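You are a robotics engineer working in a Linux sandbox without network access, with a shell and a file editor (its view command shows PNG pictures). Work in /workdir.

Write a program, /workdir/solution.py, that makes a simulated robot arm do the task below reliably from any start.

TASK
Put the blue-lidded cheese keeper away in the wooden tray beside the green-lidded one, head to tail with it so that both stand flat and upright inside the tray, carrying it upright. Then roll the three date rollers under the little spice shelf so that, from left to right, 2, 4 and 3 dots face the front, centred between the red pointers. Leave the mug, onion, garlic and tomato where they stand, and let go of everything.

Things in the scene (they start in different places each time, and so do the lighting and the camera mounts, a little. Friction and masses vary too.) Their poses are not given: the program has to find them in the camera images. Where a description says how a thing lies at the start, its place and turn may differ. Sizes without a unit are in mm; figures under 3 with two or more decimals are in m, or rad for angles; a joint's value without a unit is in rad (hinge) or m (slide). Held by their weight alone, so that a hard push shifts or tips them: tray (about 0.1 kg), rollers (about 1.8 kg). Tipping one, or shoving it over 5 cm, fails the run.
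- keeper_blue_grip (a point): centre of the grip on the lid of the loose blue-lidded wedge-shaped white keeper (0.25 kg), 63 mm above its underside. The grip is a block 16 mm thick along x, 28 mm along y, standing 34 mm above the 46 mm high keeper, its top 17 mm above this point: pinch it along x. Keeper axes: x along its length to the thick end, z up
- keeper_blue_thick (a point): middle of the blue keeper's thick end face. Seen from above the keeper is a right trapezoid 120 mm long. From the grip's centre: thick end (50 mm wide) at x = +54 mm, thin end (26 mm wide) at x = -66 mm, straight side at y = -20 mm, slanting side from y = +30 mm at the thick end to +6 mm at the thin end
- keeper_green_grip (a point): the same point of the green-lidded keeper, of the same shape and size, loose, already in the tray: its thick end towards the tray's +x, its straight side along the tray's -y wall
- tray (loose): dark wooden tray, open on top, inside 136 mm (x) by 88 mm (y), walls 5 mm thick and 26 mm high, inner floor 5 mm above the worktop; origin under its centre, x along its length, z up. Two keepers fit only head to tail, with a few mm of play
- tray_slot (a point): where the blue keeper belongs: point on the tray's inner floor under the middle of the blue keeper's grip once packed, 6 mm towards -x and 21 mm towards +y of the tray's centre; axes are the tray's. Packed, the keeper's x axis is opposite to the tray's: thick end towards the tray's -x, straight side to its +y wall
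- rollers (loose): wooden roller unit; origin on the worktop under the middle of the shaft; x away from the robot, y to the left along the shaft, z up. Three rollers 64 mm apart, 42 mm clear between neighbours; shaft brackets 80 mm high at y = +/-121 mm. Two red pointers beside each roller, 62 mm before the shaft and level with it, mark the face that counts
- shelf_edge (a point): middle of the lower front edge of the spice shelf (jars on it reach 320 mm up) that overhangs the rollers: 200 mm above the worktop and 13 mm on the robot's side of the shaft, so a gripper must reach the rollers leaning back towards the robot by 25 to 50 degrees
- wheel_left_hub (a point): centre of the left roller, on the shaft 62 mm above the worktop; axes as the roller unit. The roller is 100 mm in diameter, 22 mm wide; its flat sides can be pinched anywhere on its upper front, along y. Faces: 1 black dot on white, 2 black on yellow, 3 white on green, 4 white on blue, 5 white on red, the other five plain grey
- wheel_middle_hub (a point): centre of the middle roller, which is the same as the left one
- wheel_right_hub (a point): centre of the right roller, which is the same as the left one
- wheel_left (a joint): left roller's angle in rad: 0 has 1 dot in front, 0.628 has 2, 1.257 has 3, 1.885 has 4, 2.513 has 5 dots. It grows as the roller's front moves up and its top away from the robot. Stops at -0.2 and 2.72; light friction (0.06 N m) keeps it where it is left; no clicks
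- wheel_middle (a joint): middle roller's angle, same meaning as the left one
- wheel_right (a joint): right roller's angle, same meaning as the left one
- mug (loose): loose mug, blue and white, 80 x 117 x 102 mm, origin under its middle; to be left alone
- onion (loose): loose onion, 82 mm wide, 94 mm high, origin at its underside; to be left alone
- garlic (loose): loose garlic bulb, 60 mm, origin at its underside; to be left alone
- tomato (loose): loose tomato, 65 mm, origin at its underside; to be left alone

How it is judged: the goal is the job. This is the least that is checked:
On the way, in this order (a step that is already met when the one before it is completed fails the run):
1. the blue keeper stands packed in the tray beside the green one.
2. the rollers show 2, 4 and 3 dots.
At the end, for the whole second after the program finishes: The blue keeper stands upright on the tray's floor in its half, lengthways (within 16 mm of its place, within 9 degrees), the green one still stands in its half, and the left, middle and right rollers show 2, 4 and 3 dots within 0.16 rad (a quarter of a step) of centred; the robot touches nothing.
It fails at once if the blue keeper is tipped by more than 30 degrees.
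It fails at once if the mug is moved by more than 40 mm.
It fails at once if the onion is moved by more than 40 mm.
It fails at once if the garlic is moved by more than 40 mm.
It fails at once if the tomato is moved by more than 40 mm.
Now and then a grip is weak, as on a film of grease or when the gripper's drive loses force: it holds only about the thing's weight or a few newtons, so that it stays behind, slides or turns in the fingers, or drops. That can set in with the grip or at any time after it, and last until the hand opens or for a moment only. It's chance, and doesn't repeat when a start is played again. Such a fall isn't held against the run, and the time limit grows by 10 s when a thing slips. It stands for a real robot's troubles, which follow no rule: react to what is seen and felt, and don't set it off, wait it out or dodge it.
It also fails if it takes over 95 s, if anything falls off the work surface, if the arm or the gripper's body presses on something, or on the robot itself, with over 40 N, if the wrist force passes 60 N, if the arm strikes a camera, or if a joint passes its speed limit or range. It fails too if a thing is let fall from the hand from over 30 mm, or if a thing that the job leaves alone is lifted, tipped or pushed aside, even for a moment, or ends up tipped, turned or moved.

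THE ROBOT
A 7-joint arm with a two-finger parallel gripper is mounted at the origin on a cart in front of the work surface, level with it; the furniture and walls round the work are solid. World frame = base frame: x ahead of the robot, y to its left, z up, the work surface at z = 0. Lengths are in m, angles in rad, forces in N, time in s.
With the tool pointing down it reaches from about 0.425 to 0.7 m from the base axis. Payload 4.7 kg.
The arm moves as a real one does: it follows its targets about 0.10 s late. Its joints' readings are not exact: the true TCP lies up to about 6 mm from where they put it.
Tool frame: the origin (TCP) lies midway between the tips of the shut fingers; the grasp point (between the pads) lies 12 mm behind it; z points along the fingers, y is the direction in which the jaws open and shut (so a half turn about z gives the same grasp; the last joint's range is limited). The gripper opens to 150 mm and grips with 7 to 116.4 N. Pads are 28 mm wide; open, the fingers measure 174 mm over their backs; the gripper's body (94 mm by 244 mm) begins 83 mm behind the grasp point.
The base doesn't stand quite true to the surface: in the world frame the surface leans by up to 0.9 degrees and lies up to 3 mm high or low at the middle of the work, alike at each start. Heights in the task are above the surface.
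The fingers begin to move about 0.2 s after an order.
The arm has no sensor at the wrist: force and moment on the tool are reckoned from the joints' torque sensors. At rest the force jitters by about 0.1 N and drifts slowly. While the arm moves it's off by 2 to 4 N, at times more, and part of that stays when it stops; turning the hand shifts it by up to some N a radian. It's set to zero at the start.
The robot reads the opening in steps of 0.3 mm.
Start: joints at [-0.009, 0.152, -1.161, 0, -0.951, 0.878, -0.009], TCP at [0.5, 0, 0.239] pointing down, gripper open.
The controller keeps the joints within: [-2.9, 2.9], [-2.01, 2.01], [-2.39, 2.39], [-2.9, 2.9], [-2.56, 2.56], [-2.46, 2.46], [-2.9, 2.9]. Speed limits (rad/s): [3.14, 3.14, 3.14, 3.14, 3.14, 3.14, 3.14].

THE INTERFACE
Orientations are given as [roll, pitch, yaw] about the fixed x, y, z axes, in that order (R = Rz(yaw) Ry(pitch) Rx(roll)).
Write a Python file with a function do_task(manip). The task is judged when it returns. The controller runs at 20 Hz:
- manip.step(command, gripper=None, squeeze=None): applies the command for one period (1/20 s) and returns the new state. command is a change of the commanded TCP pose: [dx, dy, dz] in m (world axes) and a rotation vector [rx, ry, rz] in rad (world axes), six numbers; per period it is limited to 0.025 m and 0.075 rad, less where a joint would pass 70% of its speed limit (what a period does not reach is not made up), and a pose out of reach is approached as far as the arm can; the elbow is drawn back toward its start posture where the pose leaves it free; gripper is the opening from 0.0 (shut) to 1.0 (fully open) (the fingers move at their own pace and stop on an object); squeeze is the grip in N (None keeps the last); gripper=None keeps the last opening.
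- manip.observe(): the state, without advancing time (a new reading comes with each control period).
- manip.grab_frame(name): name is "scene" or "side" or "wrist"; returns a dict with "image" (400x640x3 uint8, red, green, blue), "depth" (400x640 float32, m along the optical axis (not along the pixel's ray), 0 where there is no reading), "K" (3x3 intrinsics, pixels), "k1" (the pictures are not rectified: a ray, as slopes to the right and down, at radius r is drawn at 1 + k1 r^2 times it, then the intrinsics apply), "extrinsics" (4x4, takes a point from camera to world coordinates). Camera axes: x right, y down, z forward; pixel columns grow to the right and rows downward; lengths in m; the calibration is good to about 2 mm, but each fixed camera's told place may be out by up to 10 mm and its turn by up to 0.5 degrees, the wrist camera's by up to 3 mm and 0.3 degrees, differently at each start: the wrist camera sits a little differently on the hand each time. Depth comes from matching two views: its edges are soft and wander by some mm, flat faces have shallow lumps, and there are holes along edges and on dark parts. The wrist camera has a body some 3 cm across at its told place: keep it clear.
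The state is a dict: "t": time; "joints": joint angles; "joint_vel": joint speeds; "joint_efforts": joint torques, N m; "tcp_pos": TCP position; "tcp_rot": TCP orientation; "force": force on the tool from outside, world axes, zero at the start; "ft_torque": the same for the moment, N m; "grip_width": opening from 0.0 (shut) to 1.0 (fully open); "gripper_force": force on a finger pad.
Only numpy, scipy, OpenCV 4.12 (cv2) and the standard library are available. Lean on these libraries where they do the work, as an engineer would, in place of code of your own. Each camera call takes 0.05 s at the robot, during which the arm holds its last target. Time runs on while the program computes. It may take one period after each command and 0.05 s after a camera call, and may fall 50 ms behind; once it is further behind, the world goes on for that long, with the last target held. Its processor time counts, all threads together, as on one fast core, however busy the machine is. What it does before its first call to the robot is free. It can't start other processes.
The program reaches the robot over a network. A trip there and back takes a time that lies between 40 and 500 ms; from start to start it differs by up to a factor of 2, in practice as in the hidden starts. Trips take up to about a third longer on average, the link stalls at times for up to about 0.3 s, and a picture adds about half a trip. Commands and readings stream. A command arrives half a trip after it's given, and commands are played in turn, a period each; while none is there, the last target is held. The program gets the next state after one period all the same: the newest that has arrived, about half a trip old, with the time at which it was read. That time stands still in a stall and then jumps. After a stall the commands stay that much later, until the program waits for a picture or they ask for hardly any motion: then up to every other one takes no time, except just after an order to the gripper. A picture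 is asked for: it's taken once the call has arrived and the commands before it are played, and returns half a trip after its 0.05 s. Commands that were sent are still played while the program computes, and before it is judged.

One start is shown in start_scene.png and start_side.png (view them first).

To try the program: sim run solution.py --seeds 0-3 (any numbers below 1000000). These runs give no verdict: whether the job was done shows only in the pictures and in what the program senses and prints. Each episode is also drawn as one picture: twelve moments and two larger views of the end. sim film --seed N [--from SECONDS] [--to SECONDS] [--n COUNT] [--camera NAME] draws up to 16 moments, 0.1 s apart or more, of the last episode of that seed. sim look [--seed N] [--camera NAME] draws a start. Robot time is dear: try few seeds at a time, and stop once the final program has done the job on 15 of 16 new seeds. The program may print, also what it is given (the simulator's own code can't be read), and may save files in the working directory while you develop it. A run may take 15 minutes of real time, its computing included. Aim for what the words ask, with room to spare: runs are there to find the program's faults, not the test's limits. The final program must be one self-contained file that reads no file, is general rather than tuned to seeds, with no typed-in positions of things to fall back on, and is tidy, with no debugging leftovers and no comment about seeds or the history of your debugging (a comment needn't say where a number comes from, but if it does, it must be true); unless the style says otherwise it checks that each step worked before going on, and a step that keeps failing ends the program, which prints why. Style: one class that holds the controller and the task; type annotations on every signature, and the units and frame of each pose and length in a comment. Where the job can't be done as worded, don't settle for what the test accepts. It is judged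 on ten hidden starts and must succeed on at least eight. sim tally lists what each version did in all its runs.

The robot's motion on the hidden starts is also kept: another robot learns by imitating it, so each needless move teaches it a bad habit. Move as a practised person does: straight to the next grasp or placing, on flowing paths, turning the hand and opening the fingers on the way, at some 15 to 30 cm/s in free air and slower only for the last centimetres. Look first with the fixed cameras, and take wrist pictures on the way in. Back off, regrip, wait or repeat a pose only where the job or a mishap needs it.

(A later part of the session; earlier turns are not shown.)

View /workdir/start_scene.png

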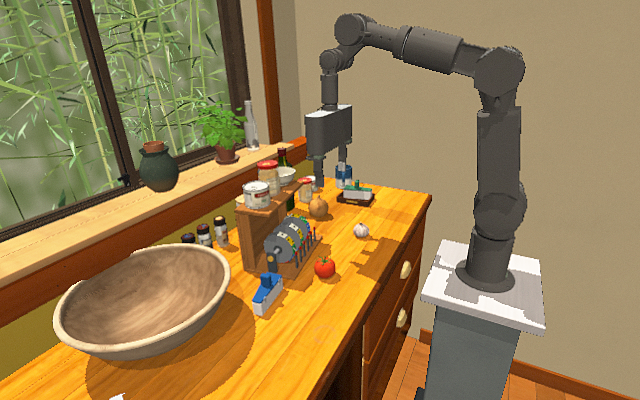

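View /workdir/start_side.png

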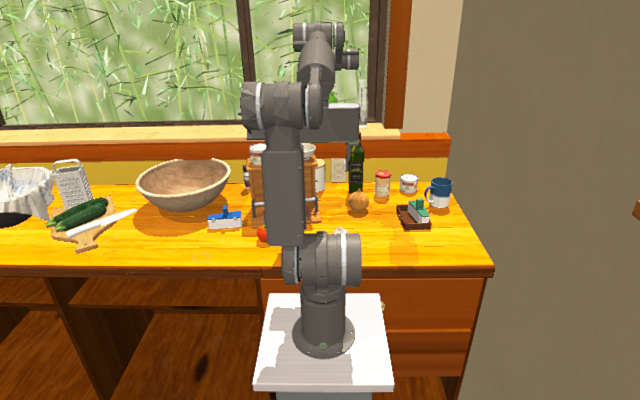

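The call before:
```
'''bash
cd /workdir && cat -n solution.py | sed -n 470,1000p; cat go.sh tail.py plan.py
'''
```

```text
   470	
   471	    `unit` is its pose so far, which may be out by some 25 mm, and in yaw by `turn_spread` (rad).
   472	    """
   473	    unit = stood_on(view["worktop"], unit)
   474	    local = cv2.transform(view["points"], inv(unit)[:3])
   475	    near = (cv2.inRange(local, (-0.095, -0.115, 0.025), (0.06, 0.115, 0.125)) > 0) | (view["depth"] == 0)
   476	    masks = np.array([convex_patches(colour_mask(view, colour) & near) for colour in FACE_COLOURS])
   477	    # The depth of the faces on the upper front gives the unit's place to a few mm.
   478	    faces = local[~grow(~masks[:3].any(axis=0), 2) & (view["depth"] > 0)] - (0.0, 0.0, SHAFT_HEIGHT)
   479	    faces = faces[np.abs(faces[:, 2]) < 0.9 * ROLLER_RADIUS]
   480	    if len(faces) < 30:
   481	        return unit, np.full(3, np.nan)
   482	    sideways = np.subtract.outer(faces[:, 1], ROLLER_Y)
   483	    moved = unit @ pose(np.median(faces[:, 0] + np.sqrt(FACE[0, 0] ** 2 - faces[:, 2] ** 2)),
   484	                        np.median(sideways[np.arange(len(faces)), np.abs(sideways).argmin(axis=1)]))
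   485	    angles = rough_angles(view, moved, np.array([grow(mask, 1) for mask in masks]))
   486	    seen = np.isfinite(angles)
   487	    groups = []
   488	    for face, mask in enumerate(masks):
   489	        for outline, points in blobs(view, mask, 12):
   490	            x, y, z = np.median(apply(inv(moved), points), axis=0)
   491	            roller = int(np.abs(ROLLER_Y - y).argmin())
   492	            on_rim = abs(y - ROLLER_Y[roller]) < 0.014 and abs(np.hypot(x, z - SHAFT_HEIGHT) - ROLLER_RADIUS) < 0.012
   493	            parts = [4 * roller + face] if on_rim and seen[roller] else []
   494	            if FACE_COLOURS[face] == "red" and not on_rim:
   495	                parts = list(range(12, 12 + len(POINTERS)))
   496	            if parts:
   497	                groups.append((true_edges(view, outline), parts))
   498	    if not seen.any() or not groups:
   499	        return unit, np.full(3, np.nan)
   500	    fitted, share = fit_outlines(
   501	        view, groups, lambda p: apply(moved @ pose(*p[:4]), np.vstack([*on_faces(FACE, p[4:]), POINTERS])),
   502	        [0.0, 0.0, 0.0, 0.0, *np.nan_to_num(angles)], [0.003, 0.003, 0.0003, turn_spread, 0.1, 0.1, 0.1])
   503	    if share < 0.55:
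   504	        return unit, np.full(3, np.nan)
   505	    return moved @ pose(*fitted[:4]), np.where(seen, fitted[4:], np.nan)
   506	
   507	
   508	# ---------------------------------------------------------------- paths
   509	
   510	def to_vector(tcp: Array) -> Array:
   511	    """A TCP pose as x, y, z (m, world), yaw, pitch and roll (rad) away from pointing down.
   512	
   513	    The yaw is taken within half a turn of the arm's bearing, which keeps the last joint in range.
   514	    """
   515	    roll, pitch, yaw = Rotation.from_matrix((tcp @ DOWN)[:3, :3]).as_euler("xyz")
   516	    bearing = np.arctan2(tcp[1, 3], tcp[0, 3])
   517	    return np.array([*tcp[:3, 3], bearing + (yaw - bearing + np.pi) % (2 * np.pi) - np.pi, pitch, roll])
   518	
   519	
   520	def to_pose(vector: Array) -> Array:
   521	    """The reverse of to_vector."""
   522	    return pose(*vector) @ DOWN
   523	
   524	
   525	def curve(vectors: Sequence[Array], count: int = 200) -> Array:
   526	    """Pose vectors along a curve from the first of `vectors` to the last that rounds off the others."""
   527	    degree = min(2, len(vectors) - 1)
   528	    knots = np.r_[np.zeros(degree), np.linspace(0, 1, len(vectors) - degree + 1), np.ones(degree)]
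   529	    return BSpline(knots, vectors, degree)(np.linspace(0, 1, count))
   530	
   531	
   532	def timed(path: Array, speed: float, slow_end: float) -> Array:
   533	    """Pose vectors, one a period, along `path` at up to `speed` (m/s), slowly for its last `slow_end` (m)."""
   534	    moves = np.diff(path, axis=0) * np.repeat([1.0, TURN_LENGTH], 3)
   535	    lengths = np.maximum(np.linalg.norm(moves[:, :3], axis=1), np.linalg.norm(moves[:, 3:], axis=1)) + 1e-9
   536	    along = np.r_[0.0, np.cumsum(lengths)]
   537	    bend = np.linalg.norm(np.diff(moves[:, :3] / lengths[:, None], axis=0), axis=1) / lengths[1:]
   538	    limit = np.r_[0.0, np.minimum(speed, np.sqrt(CORNERING / (bend + 1e-9))), 0.0]
   539	    limit = np.where(along > along[-1] - slow_end, np.minimum(limit, SLOW_SPEED), limit)
   540	    speeds = np.sqrt(np.min(limit ** 2 + 2 * ACCELERATION * np.abs(along[:, None] - along), axis=1))
   541	    times = np.r_[0.0, np.cumsum(2 * lengths / (speeds[1:] + speeds[:-1]))]
   542	    ticks = PERIOD * np.arange(0, np.ceil(times[-1] / PERIOD) + 2)
   543	    reached = uniform_filter1d(np.interp(ticks, times, along), 3, mode="nearest")
   544	    return np.column_stack([np.interp(reached, along, column) for column in path.T])
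   545	
   546	
   547	def clearance(path: Array, unit: Array, points: Array) -> Array:
   548	    """For each pose vector, the distance (m) of tool-frame points (m) from the roller unit."""
   549	    turns = Rotation.from_euler("ZYX", path[:, 3:]).as_matrix() @ DOWN[:3, :3]
   550	    swept = apply(inv(unit), points @ turns.transpose(0, 2, 1) + path[:, None, :3]).transpose(2, 0, 1)
   551	    distances = []
   552	    for low, high in UNIT_BOXES[..., None, None]:
   553	        beyond = np.maximum(low - swept, swept - high)
   554	        distances.append(np.linalg.norm(np.maximum(beyond, 0), axis=0) + np.minimum(beyond.max(axis=0), 0))
   555	    return np.min(distances, axis=(0, 2))
   556	
   557	
   558	def round_shelf(before: Sequence[Array], goal: Array, unit: Array, points: Array) -> Array:
   559	    """A short path by the TCP poses `before` to `goal` that keeps tool-frame `points` (m) off the unit."""
   560	    head, last = [to_vector(tcp) for tcp in before], to_vector(goal)
   561	    straight = np.linspace(head[-1], last, 5)[1:-1]
   562	    at_first, at_last = clearance(np.array([head[0], last]), unit, points) - 0.002
   563	
   564	    def corners(offsets: Array) -> Array:
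   565	        vias = straight.copy()
   566	        vias[:, [0, 1, 3]] += offsets.reshape(-1, 3) / (1.0, 1.0, 0.15)
   567	        return np.array([*head, *vias, last])
   568	
   569	    def shortfall(offsets: Array) -> Array:
   570	        path = curve(corners(offsets), 40)
   571	        away = np.linalg.norm(path[:, None, :2] - path[[0, -1], :2], axis=2)
   572	        wanted = np.minimum(SHELF_MARGIN, np.min((at_first, at_last) + 0.2 * away, axis=1))
   573	        return np.maximum(wanted - clearance(path, unit, points), 0)
   574	
   575	    def costs(offsets: Array) -> Array:
   576	        legs = np.diff(corners(offsets)[-5:, [0, 1, 3]] * (1.0, 1.0, 0.15), axis=0)
   577	        return np.r_[legs.ravel(), 0.7 * np.diff(legs, axis=0).ravel(), 20 * shortfall(offsets)]
   578	
   579	    if shortfall(np.zeros(9)).max() < 0.003:
   580	        return curve(corners(np.zeros(9)))
   581	    for back in (0.15, 0.25, 0.08):  # m towards the robot, as a first guess
   582	        path = curve(corners(least_squares(costs, np.tile([-back, 0.0, 0.0], 3), x_scale=0.2, ftol=0.003, max_nfev=25).x))
   583	        if clearance(path[::3], unit, points).min() > min(0.016, at_first, at_last) - 0.006:
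   584	            return path
   585	    raise RuntimeError("there is no free way past the shelf")
   586	
   587	
   588	def shifted(tcp: Array, up: float = 0.0, back: float = 0.0) -> Array:
   589	    """A TCP pose moved (m) against the fingers' direction, and away from the camera's side."""
   590	    return tcp @ pose(back, 0.0, -up)
   591	
   592	
   593	def choose_grasp(keeper: Array, unit: Array) -> tuple[Array, float]:
   594	    """The most upright TCP pose (keeper frame) on a keeper's grip, and the room (m) it leaves to the unit."""
   595	    options = []
   596	    for lean in GRASP_LEANS:
   597	        height = GRIP_HEIGHT + 0.002 + 0.01 * np.sin(lean)  # keeps the pads' corners off the lid
   598	        grasp = pose(z=height, yaw=np.pi / 2, pitch=-lean) @ DOWN @ TIP
   599	        approach = np.array([to_vector(shifted(keeper @ grasp, up)) for up in np.linspace(0.0, 0.1, 6)])
   600	        options.append((grasp, float(clearance(approach, unit, HAND).min())))
   601	        if options[-1][1] > GRASP_MARGIN:
   602	            break
   603	    return max(options, key=lambda option: option[1])
   604	
   605	
   606	def roller_stroke(unit: Array, roller: int, turn: float) -> list[Array]:
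   607	    """TCP poses of an arc about the shaft that turns a roller by `turn` (rad), or by as much as fits."""
   608	    arc = min(abs(turn) / (ARC_GAIN_UP if turn > 0 else ARC_GAIN_DOWN) + ARC_SLACK, ARC_LONGEST)
   609	    shares = np.linspace(0.0, 1.0, 30)
   610	    elevations = ARC_LOWEST + arc * (shares if turn > 0 else 1 - shares)
   611	    radii = np.full(len(shares), PINCH_RADIUS)
   612	    if turn < 0:  # Bearing inwards at first keeps the unit from being dragged towards the robot.
   613	        radii += np.interp(shares, (0.0, 0.35), (0.002, -0.001)) * min(1.0, arc / 0.8)
   614	    return [unit @ pose(-radius * np.cos(elevation), ROLLER_Y[roller], SHAFT_HEIGHT + radius * np.sin(elevation),
   615	                        pitch=-LEAN) @ DOWN @ TIP for radius, elevation in zip(radii, elevations)]
   616	
   617	
   618	def off_rim(unit: Array, tcp: Array) -> Array:
   619	    """A TCP pose drawn back along the fingers until their tips can pass the rollers."""
   620	    shaft = apply(inv(tcp) @ unit, np.array([0.0, 0.0, SHAFT_HEIGHT]))
   621	    return shifted(tcp, up=ROLLER_RADIUS + 0.016 - shaft[2])
   622	
   623	
   624	# ---------------------------------------------------------------- the robot at work
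   625	
   626	class Task:
   627	    """Drives the arm and does the job."""
   628	
   629	    def __init__(self, manip: Any) -> None:
   630	        self.manip = manip
   631	        self.state = manip.observe()
   632	        self.target = START  # world: the commanded TCP pose
   633	        self.rays: dict[str, Array] = {}  # for each camera, its pixels' rays at a depth of 1 m
   634	        self.camera: Optional[Array] = None  # tool frame: the wrist camera's told pose
   635	        self.camera_shift = np.zeros(3)  # m, tool frame: from its told place to its true one
   636	        self.worktop = np.eye(4)  # world: pose of the worktop, once found
   637	        self.grasp = np.eye(4)  # blue keeper's frame: TCP pose on its grip, once chosen
   638	        self.tray: Optional[Array] = None  # world: pose of the tray, once seen from close by
   639	        self.unit = np.eye(4)  # world: pose of the roller unit, once found
   640	        self.green = np.eye(4)  # world: pose of the green keeper, once found
   641	
   642	    # Control
   643	
   644	    def tcp(self) -> Array:
   645	        """The TCP pose as last read."""
   646	        return pose(*self.state["tcp_pos"], *self.state["tcp_rot"][::-1])
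   647	
   648	    def opening(self) -> float:
   649	        """The gap between the pads (m) as last read."""
   650	        return self.state["grip_width"] * STROKE
   651	
   652	    def step(self, target: Array, opening: Optional[float] = None, squeeze: Optional[float] = None) -> None:
   653	        """Command a TCP pose for one period, and perhaps an opening (m) and a squeeze (N)."""
   654	        turn = Rotation.from_matrix(target[:3, :3] @ self.target[:3, :3].T).as_rotvec()
   655	        self.state = self.manip.step(np.r_[target[:3, 3] - self.target[:3, 3], turn],
   656	                                     gripper=None if opening is None else opening / STROKE, squeeze=squeeze)
   657	        self.target = target
   658	
   659	    def follow(self, path: Array, speed: float = SPEED, slow_end: float = 0.0,
   660	               opening: Optional[float] = None, stop: Optional[Callable[[], bool]] = None) -> bool:
   661	        """Follow pose vectors, setting the opening (m) on the way; False if `stop` cut it short."""
   662	        for vector in timed(path, speed, slow_end):
   663	            self.step(to_pose(vector), opening)
   664	            opening = None
   665	            if stop is not None and stop():
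   666	                return False
   667	        return True
   668	
   669	    def move(self, *poses: Array, **options: Any) -> bool:
   670	        """Move to the last TCP pose, rounding off the others; the options are those of follow."""
   671	        return self.follow(curve([to_vector(tcp) for tcp in (self.target, *poses)]), **options)
   672	
   673	    def travel(self, *poses: Array, opening: float) -> None:
   674	        """Move the empty hand by the TCP poses, and round the shelf to the last, at an opening (m)."""
   675	        self.follow(round_shelf([self.target, *poses[:-1]], poses[-1], self.unit, HAND), opening=opening)
   676	
   677	    def settle(self, within: float) -> None:
   678	        """Let the arm catch up until the TCP is `within` (m) of its target, for at most 0.6 s."""
   679	        for _ in range(12):
   680	            if np.linalg.norm(self.state["tcp_pos"] - self.target[:3, 3]) < within:
   681	                return
   682	            self.step(self.target)
   683	
   684	    def gripped(self, thickness: float) -> bool:
   685	        """Wait for the closing fingers to stop; True if they do so on something that thick (m)."""
   686	        for _ in range(30):
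   687	            time, opening = self.state["t"], self.opening()
   688	            self.step(self.target)
   689	            if self.state["t"] > time and opening < thickness + 0.006 and abs(self.opening() - opening) < 0.0007:
   690	                break
   691	        return abs(self.opening() - thickness) < 0.006
   692	
   693	    def await_opening(self, least: float) -> None:
   694	        """Wait, if need be, until the fingers are at least that far apart (m)."""
   695	        for _ in range(30):
   696	            if self.opening() > least:
   697	                return
   698	            self.step(self.target)
   699	        raise RuntimeError("the fingers don't open")
   700	
   701	    def release(self, opening: float) -> None:
   702	        """Start opening the fingers to `opening` (m), and wait until they have let go."""
   703	        free = min(self.opening() + 0.004, opening - 0.002)
   704	        self.step(self.target, opening)
   705	        self.await_opening(free)
   706	
   707	    # Sight
   708	
   709	    def look(self, name: str) -> View:
   710	        """Take a picture, and add its world points (m), the worktop's pose and the hand's mask."""
   711	        view = dict(self.manip.grab_frame(name))
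   712	        self.state = self.manip.observe()
   713	        depth = view["depth"]
   714	        if name not in self.rays:
   715	            pixels = np.indices(depth.shape)[::-1].transpose(1, 2, 0)
   716	            self.rays[name] = np.dstack([slopes(view, pixels), np.ones(depth.shape)]).astype(np.float32)
   717	        local = self.rays[name] * depth[..., None]
< truncated lines 249-311 >
...    def fetch_keeper(self, blue: Array) -> bool:
   781	        """Take the blue keeper from the pose `blue` to the tray; False if the grip misses or loses it."""
   782	        self.grasp, room = choose_grasp(blue, self.unit)
   783	        grasp = blue @ self.grasp
   784	        if room < 0.005:
   785	            raise RuntimeError("the blue keeper stands too close to the shelf to be gripped")
   786	        self.await_opening(KEEPER_OPENING - 0.005)
   787	        self.move(shifted(grasp, up=0.07), shifted(grasp, up=0.04), grasp, speed=0.2, slow_end=0.006)
   788	        lifted = shifted(grasp, up=(CARRY_HEIGHT + 0.01) / -self.grasp[2, 2])
   789	
   790	        def weak_at_start() -> bool:
   791	            return (self.state["gripper_force"] < 0.75 * KEEPER_SQUEEZE
   792	                    and np.linalg.norm(self.target[:2, 3] - grasp[:2, 3]) < 0.025)
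   793	
   794	        for _ in range(TRIES):
   795	            self.step(self.target, 0.0, KEEPER_SQUEEZE)
   796	            path = self.carry_path(lifted)
   797	            if not self.gripped(GRIP_THICKNESS):
   798	                return False
   799	            if self.follow(path, stop=lambda: self.dropped() or weak_at_start()):
   800	                return True
   801	            if self.dropped() or not self.set_down(grasp):
   802	                return False
   803	            print("The grip on the keeper went weak; gripping it anew.")
   804	            self.release(KEEPER_OPENING)
   805	        return False
   806	
   807	    def lower_keeper(self) -> bool:
   808	        """Lower the held keeper into its place; False if it is lost on the way."""
   809	        for _ in range(TRIES):
   810	            view = self.look("wrist")
   811	            green = find_keeper(view, "green", TRAY_FLOOR, self.green)
   812	            if self.dropped():
   813	                return False
   814	            if green is None:
   815	                self.move(shifted(self.target, up=0.015, back=0.02), speed=NEAR_SPEED)
   816	                continue
   817	            expected, self.green = self.green, green
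   818	            if not close_to(green, expected, 0.04, 0.3):
   819	                self.follow(self.carry_path())
   820	                continue
   821	            held = find_held_keeper(view, inv(self.grasp))
   822	            self.tray = find_tray(view, green, view["tcp"] @ held)
   823	            place = free_slot(self.tray, green) @ pose(z=0.0005) @ inv(held)
   824	            if self.set_down(pose(z=0.06) @ place, pose(z=0.02) @ place, place):
   825	                return True
   826	            if self.dropped():
   827	                return False
   828	            print("The keeper met something on its way down; lifting it again.")
   829	            self.move(pose(z=0.06) @ self.target, self.hover_pose(), speed=NEAR_SPEED)
   830	        raise RuntimeError("the blue keeper won't go into the tray")
   831	
   832	    def set_down(self, *poses: Array) -> bool:
   833	        """Lower the TCP gently by the poses; False if the keeper is lost, or stopped short of the last."""
   834	        force = self.state["force"][2]
   835	        if self.move(*poses, speed=0.075, slow_end=0.03,
   836	                     stop=lambda: self.state["force"][2] - force > BLOCKING_FORCE or self.dropped()):
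   837	            self.settle(0.003)
   838	        else:
   839	            self.step(pose(z=np.clip(self.state["tcp_pos"][2] - self.target[2, 3], 0.0, 0.02)) @ self.target)
   840	        return not self.dropped() and self.state["tcp_pos"][2] - poses[-1][2, 3] < 0.008
   841	
   842	    def withdraw(self) -> None:
   843	        """Rise from the keeper and back, to see it past the bracket; over the jars if they are close."""
   844	        low = to_vector(shifted(self.target, up=0.1, back=0.04))
   845	        up = 0.1 if clearance(low[None], self.unit, HAND)[0] > 0.015 else 0.21
   846	        self.move(shifted(self.target, up=up - 0.04), shifted(self.target, up=up, back=0.04))
   847	
   848	    def is_packed(self, blue: Array) -> bool:
   849	        """Whether the blue keeper, at the pose `blue`, stands on the tray's floor in its place."""
   850	        return self.tray is not None and close_to(blue, self.tray @ BLUE_SLOT, 0.011, np.radians(6))
   851	
   852	    def seek_keeper(self, last: Array) -> Array:
   853	        """Find the blue keeper, last known at the pose `last`, and go to it; gives its pose."""
   854	        print("The blue keeper is not where it should be; looking for it.")
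   855	        for _ in range(2):
   856	            seen = first_keeper([self.look("scene"), self.look("side")], "blue", 0.0)
   857	            blue = self.sight_keeper(stood_on(self.worktop, last if seen is None else seen))
   858	            if blue is not None:
   859	                return blue
   860	        raise RuntimeError("the blue keeper has fallen over or is out of sight")
   861	
   862	    def pack_keeper(self, rough: Array) -> None:
   863	        """Put the blue keeper, which is roughly at the pose `rough`, in the tray."""
   864	        blue = self.sight_keeper(rough)
   865	        if blue is None:
   866	            blue = self.seek_keeper(rough)
   867	        for _ in range(TRIES):
   868	            placed = self.fetch_keeper(blue) and self.lower_keeper()
   869	            last, blue = self.tcp() @ inv(self.grasp), None
   870	            self.release(KEEPER_OPENING)
   871	            if placed:
   872	                self.withdraw()
   873	                blue = find_keeper(self.look("wrist"), "blue", TRAY_FLOOR, last)
   874	            if blue is None:
   875	                blue = self.seek_keeper(last)
   876	            if self.is_packed(blue):
   877	                return
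   878	        raise RuntimeError("the blue keeper could not be packed")
   879	
   880	    # The rollers
   881	
   882	    def reading_pose(self, roller: int) -> Array:
   883	        """TCP pose before a roller, from which the wrist camera sees all three."""
   884	        return self.unit @ pose(-0.13, ROLLER_Y[roller], 0.102, pitch=-np.radians(33)) @ DOWN
   885	
   886	    def read(self, turn_spread: float = 0.01) -> Array:
   887	        """The rollers' angles (rad, NaN if unseen); renews the unit's pose, its yaw within `turn_spread` (rad)."""
   888	        self.unit, angles = read_rollers(self.look("wrist"), self.unit, turn_spread)
   889	        return angles
   890	
   891	    def read_all(self, roller: int, turn_spread: float = 0.01) -> Array:
   892	        """All three angles (rad), from the reading pose before `roller`, or failing that before the others."""
   893	        angles = self.read(turn_spread)
   894	        for other in sorted(range(3), key=lambda other: abs(other - roller)):
   895	            if np.isnan(angles).any():
   896	                self.move(self.reading_pose(other), speed=NEAR_SPEED)
   897	                self.settle(0.002)
   898	                angles = np.where(np.isnan(angles), self.read(turn_spread), angles)
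   899	        if np.isnan(angles).any():
   900	            raise RuntimeError("can't read the rollers")
   901	        return angles
   902	
   903	    def finish_stroke(self, heading: Array) -> None:
   904	        """See the TCP to its target; if the loaded arm stalls short of it, press on along `heading` (world)."""
   905	        goal, heading = self.target, heading / np.linalg.norm(heading)
   906	        times, gaps, extra = [], [], 0.0  # s, m, m
   907	        for _ in range(30):
   908	            times.append(self.state["t"])
   909	            gaps.append((goal[:3, 3] - self.state["tcp_pos"]) @ heading)
   910	            if len(gaps) >= 3 and times[-1] > times[-2]:
   911	                speed = (gaps[-3] - gaps[-1]) / (times[-1] - times[-3])
   912	                if gaps[-1] < min(0.0045, 0.002 + 0.15 * speed):
   913	                    break
   914	                if speed < 0.005:
   915	                    extra = min(extra + 0.0008, 0.008)
   916	            self.step(pose(*extra * heading) @ goal)
   917	        if extra:
   918	            self.step(goal)
   919	
   920	    def roll(self, roller: int, turn: float) -> None:
   921	        """Pinch a roller's rim, draw it round by `turn` (rad) or as far as a stroke goes, and let go."""
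   922	        stroke = roller_stroke(self.unit, roller, turn)
   923	        self.await_opening(ROLLER_OPENING - 0.005)
   924	        self.move(off_rim(self.unit, stroke[0]), shifted(stroke[0], up=0.012), stroke[0],
   925	                  speed=NEAR_SPEED, slow_end=0.008)
   926	        self.step(self.target, 0.0, ROLLER_SQUEEZE)
   927	        if self.gripped(ROLLER_WIDTH):
   928	            self.follow(np.array([to_vector(tcp) for tcp in stroke]), speed=ROLLER_SPEED)
   929	            self.finish_stroke(stroke[-1][:3, 3] - stroke[-2][:3, 3])
   930	        self.release(ROLLER_OPENING)
   931	
   932	    def set_rollers(self) -> None:
   933	        """Set the rollers from right to left, checking each on the way to the next."""
   934	        self.travel(self.reading_pose(2), opening=ROLLER_OPENING)
   935	        angles = self.read_all(2, turn_spread=ROUGH_YAW)
   936	        strokes = np.zeros(3, int)
   937	        while True:
   938	            turns = ROLLER_GOALS - angles
   939	            wrong = np.flatnonzero(np.abs(turns) > ROLLER_TOLERANCE)
   940	            if not len(wrong):
   941	                return
   942	            roller = wrong[-1]
   943	            if strokes[roller] > TRIES:
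   944	                raise RuntimeError(f"the {ROLLER_NAMES[roller]} roller won't turn to its place")
   945	            strokes[roller] += 1
   946	            self.roll(roller, turns[roller])
   947	            clear = off_rim(self.unit, self.target)
   948	            if roller - 1 in wrong:
   949	                ready = off_rim(self.unit, roller_stroke(self.unit, roller - 1, turns[roller - 1])[0])
   950	                self.move(shifted(clear, up=0.004), ready, ready, speed=NEAR_SPEED)
   951	                angles[roller] = self.read()[roller]
   952	                if not np.isnan(angles[roller]):
   953	                    continue
   954	                clear = ready
   955	            self.move(clear, self.reading_pose(roller))
   956	            angles = self.read_all(roller)
   957	
   958	    def run(self) -> None:
   959	        """Do the whole job."""
   960	        self.pack_keeper(self.survey())
   961	        self.set_rollers()
   962	
   963	
   964	def do_task(manip: Any) -> None:
   965	    """Do the job, or print why it had to stop."""
   966	    try:
   967	        Task(manip).run()
   968	    except RuntimeError as reason:
   969	        print(f"Stopped: {reason}")
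(cat solution.py tail.py; echo "_STOP=${2:-0}") > dev.py; sim run dev.py --seeds $1

import pickle as _pk, os as _os, traceback as _tb
class _Rec:
    def __init__(s,m):
        s.m=m;i=0
        while True:
            try: s.fh=open(f'data/r{i}.pkl','xb',buffering=0);break
            except FileExistsError: i+=1
        print('rec',i);s.n=0
    def observe(s): return s.m.observe()
    def step(s,c,gripper=None,squeeze=None):
        st=s.m.step(c,gripper=gripper,squeeze=squeeze);_pk.dump(('step',np.array(c),gripper,squeeze,st),s.fh);return st
    def grab_frame(s,n):
        f=s.m.grab_frame(n);_pk.dump(('frame',n,s.m.observe(),f),s.fh);s.n+=1
        if s.n==int(_STOP): raise RuntimeError('dev stop')
        return f
_do=do_task
def do_task(manip):
    np.set_printoptions(precision=4,suppress=True,linewidth=160)
    r=_Rec(manip)
    try: _do(r)
    except Exception: print(_tb.format_exc())
def _ps(T): return np.r_[T[:3,3]*1000,Rotation.from_matrix(T[:3,:3]).as_euler('ZYX',degrees=True)].round(1)
_ip=Task.is_packed
def _ip2(s,b):
    if s.tray is None: return False
    print('t %.1f packed'%s.state['t'],_ps(inv(free_slot(s.tray,s.green))@b),'green',_ps(inv(s.tray)@s.green));return _ip(s,b)
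Task.is_packed=_ip2
_fh=find_held_keeper
def find_held_keeper(v,g):
    h=_fh(v,g);print('held',_ps(inv(g)@h),'lean %.0f'%np.degrees(np.arccos(min(1,-g[2,2]))));return h
_rd=Task.read
def _rd2(s,*a,**k):
    u=s.unit;r=_rd(s,*a,**k);print('  t %.1f read'%s.state['t'],(r-ROLLER_GOALS).round(3),_ps(inv(u)@s.unit)[[0,1,3]]);return r
Task.read=_rd2
_fs=Task.finish_stroke
def _fs2(s,h):
    t=s.state['t'];g=s.target[:3,3];_fs(s,h);print('     finish %.2f s short %.1f'%(s.state['t']-t,(g-s.state['tcp_pos'])@h/np.linalg.norm(h)*1000))
Task.finish_stroke=_fs2
from off import *
import sys
rng=np.random.default_rng(int(sys.argv[1]));R=rng.uniform;t=S.Task(Fake(None));res={k:[] for k in('go','carry','roll')};n=0;im=np.full((1000,1500,3),255,np.uint8);k=0;leans=[]
def px(p,k): return np.c_[(k%3)*500+250-p[:,1]*500,(k//3)*330+(.8-p[:,0])*500].astype(np.int32)
while n<200:
    b=S.pose(R(.35,.55),R(.19,.42),0,np.radians(R(-110,-48)));t.unit=S.pose(R(.53,.63),R(-.03,.2),0,np.radians(R(-20,15)));t.green=S.pose(R(.38,.63),R(-.4,-.2),.005,np.radians(R(-18,18)))
    cl=lambda T,p:S.clearance(S.to_vector(T)[None],t.unit,p)[0]
    if S.clearance(S.to_vector(b@S.DOWN)[None],t.unit,S.apply(S.DOWN,S.KEEPER_BODY))[0]<.04: continue
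    t.grasp=S.choose_grasp(S.pose(0,1),t.unit)[0]
    if cl(t.hover_pose(),S.HAND)<.02: continue
    t.grasp,room=S.choose_grasp(b,t.unit);g=b@t.grasp;L=np.vstack([S.HAND,S.apply(S.inv(t.grasp),S.KEEPER_BODY)]);n+=1;leans.append(np.degrees(np.arccos(-t.grasp[2,2])).round())
    if room<.025 or cl(t.hover_pose(),L)<.015: print('tight',round(room,3),round(cl(t.hover_pose(),L),3),leans[-1],ps(b,t.unit)[:4],ps(t.green,t.unit)[:4]);continue
    pl=t.green@S.inv(S.GREEN_SLOT)@S.BLUE_SLOT@t.grasp;w=S.shifted(pl,.1,.04);w=w if cl(w,S.HAND)>.015 else S.shifted(pl,.21,.04)
    for nm,be,af,pts in[('go',[S.START],S.shifted(g,.13,.042),S.HAND),('carry',[g,S.shifted(g,.105/-t.grasp[2,2])],t.hover_pose(),L),('roll',[w],t.reading_pose(2),S.HAND)]:
        t0=time.time()
        try: p=S.round_shelf(be,af,t.unit,pts)
        except RuntimeError as e: print(nm,ps(b),ps(t.unit),ps(t.green),cl(be[0],pts),cl(af,pts));continue
        dt=time.time()-t0;c=S.clearance(p,t.unit,pts);ln=np.linalg.norm(np.diff(p[:,:2],axis=0),axis=1).sum();ratio=ln-np.linalg.norm(p[0,:2]-p[-1,:2])
        res[nm].append([dt,c.min(),c.min()-min(c[0],c[-1],.04),ratio,np.hypot(p[:,0],p[:,1]).min(),len(S.timed(p,.28,0))*.05])
        if (ratio>.2 or res[nm][-1][2]<-.014) and k<9:
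            cv2.polylines(im,[px(p,k)],False,(0,0,255));cv2.polylines(im,[cv2.convexHull(px(S.apply(t.unit,S.box((-.015,.1),(-.133,.133),(0,))),k))],True,(0,0,0),2)
            for q in p[np.r_[0:200:25,199]]: cv2.polylines(im,[cv2.convexHull(px(S.apply(S.to_pose(q),S.box((-.032,.032),(-.122,.122),(-.1,))),k))],True,(200,150,0))
            k+=1
print(np.unique(leans,return_counts=True))
for kk,v in res.items(): print(kk,'cpu, clr, clr-ends, extra, rmin, T\n',np.percentile(v,[0,5,50,95,100],axis=0))
cv2.imwrite('pics/a.png',im)
```

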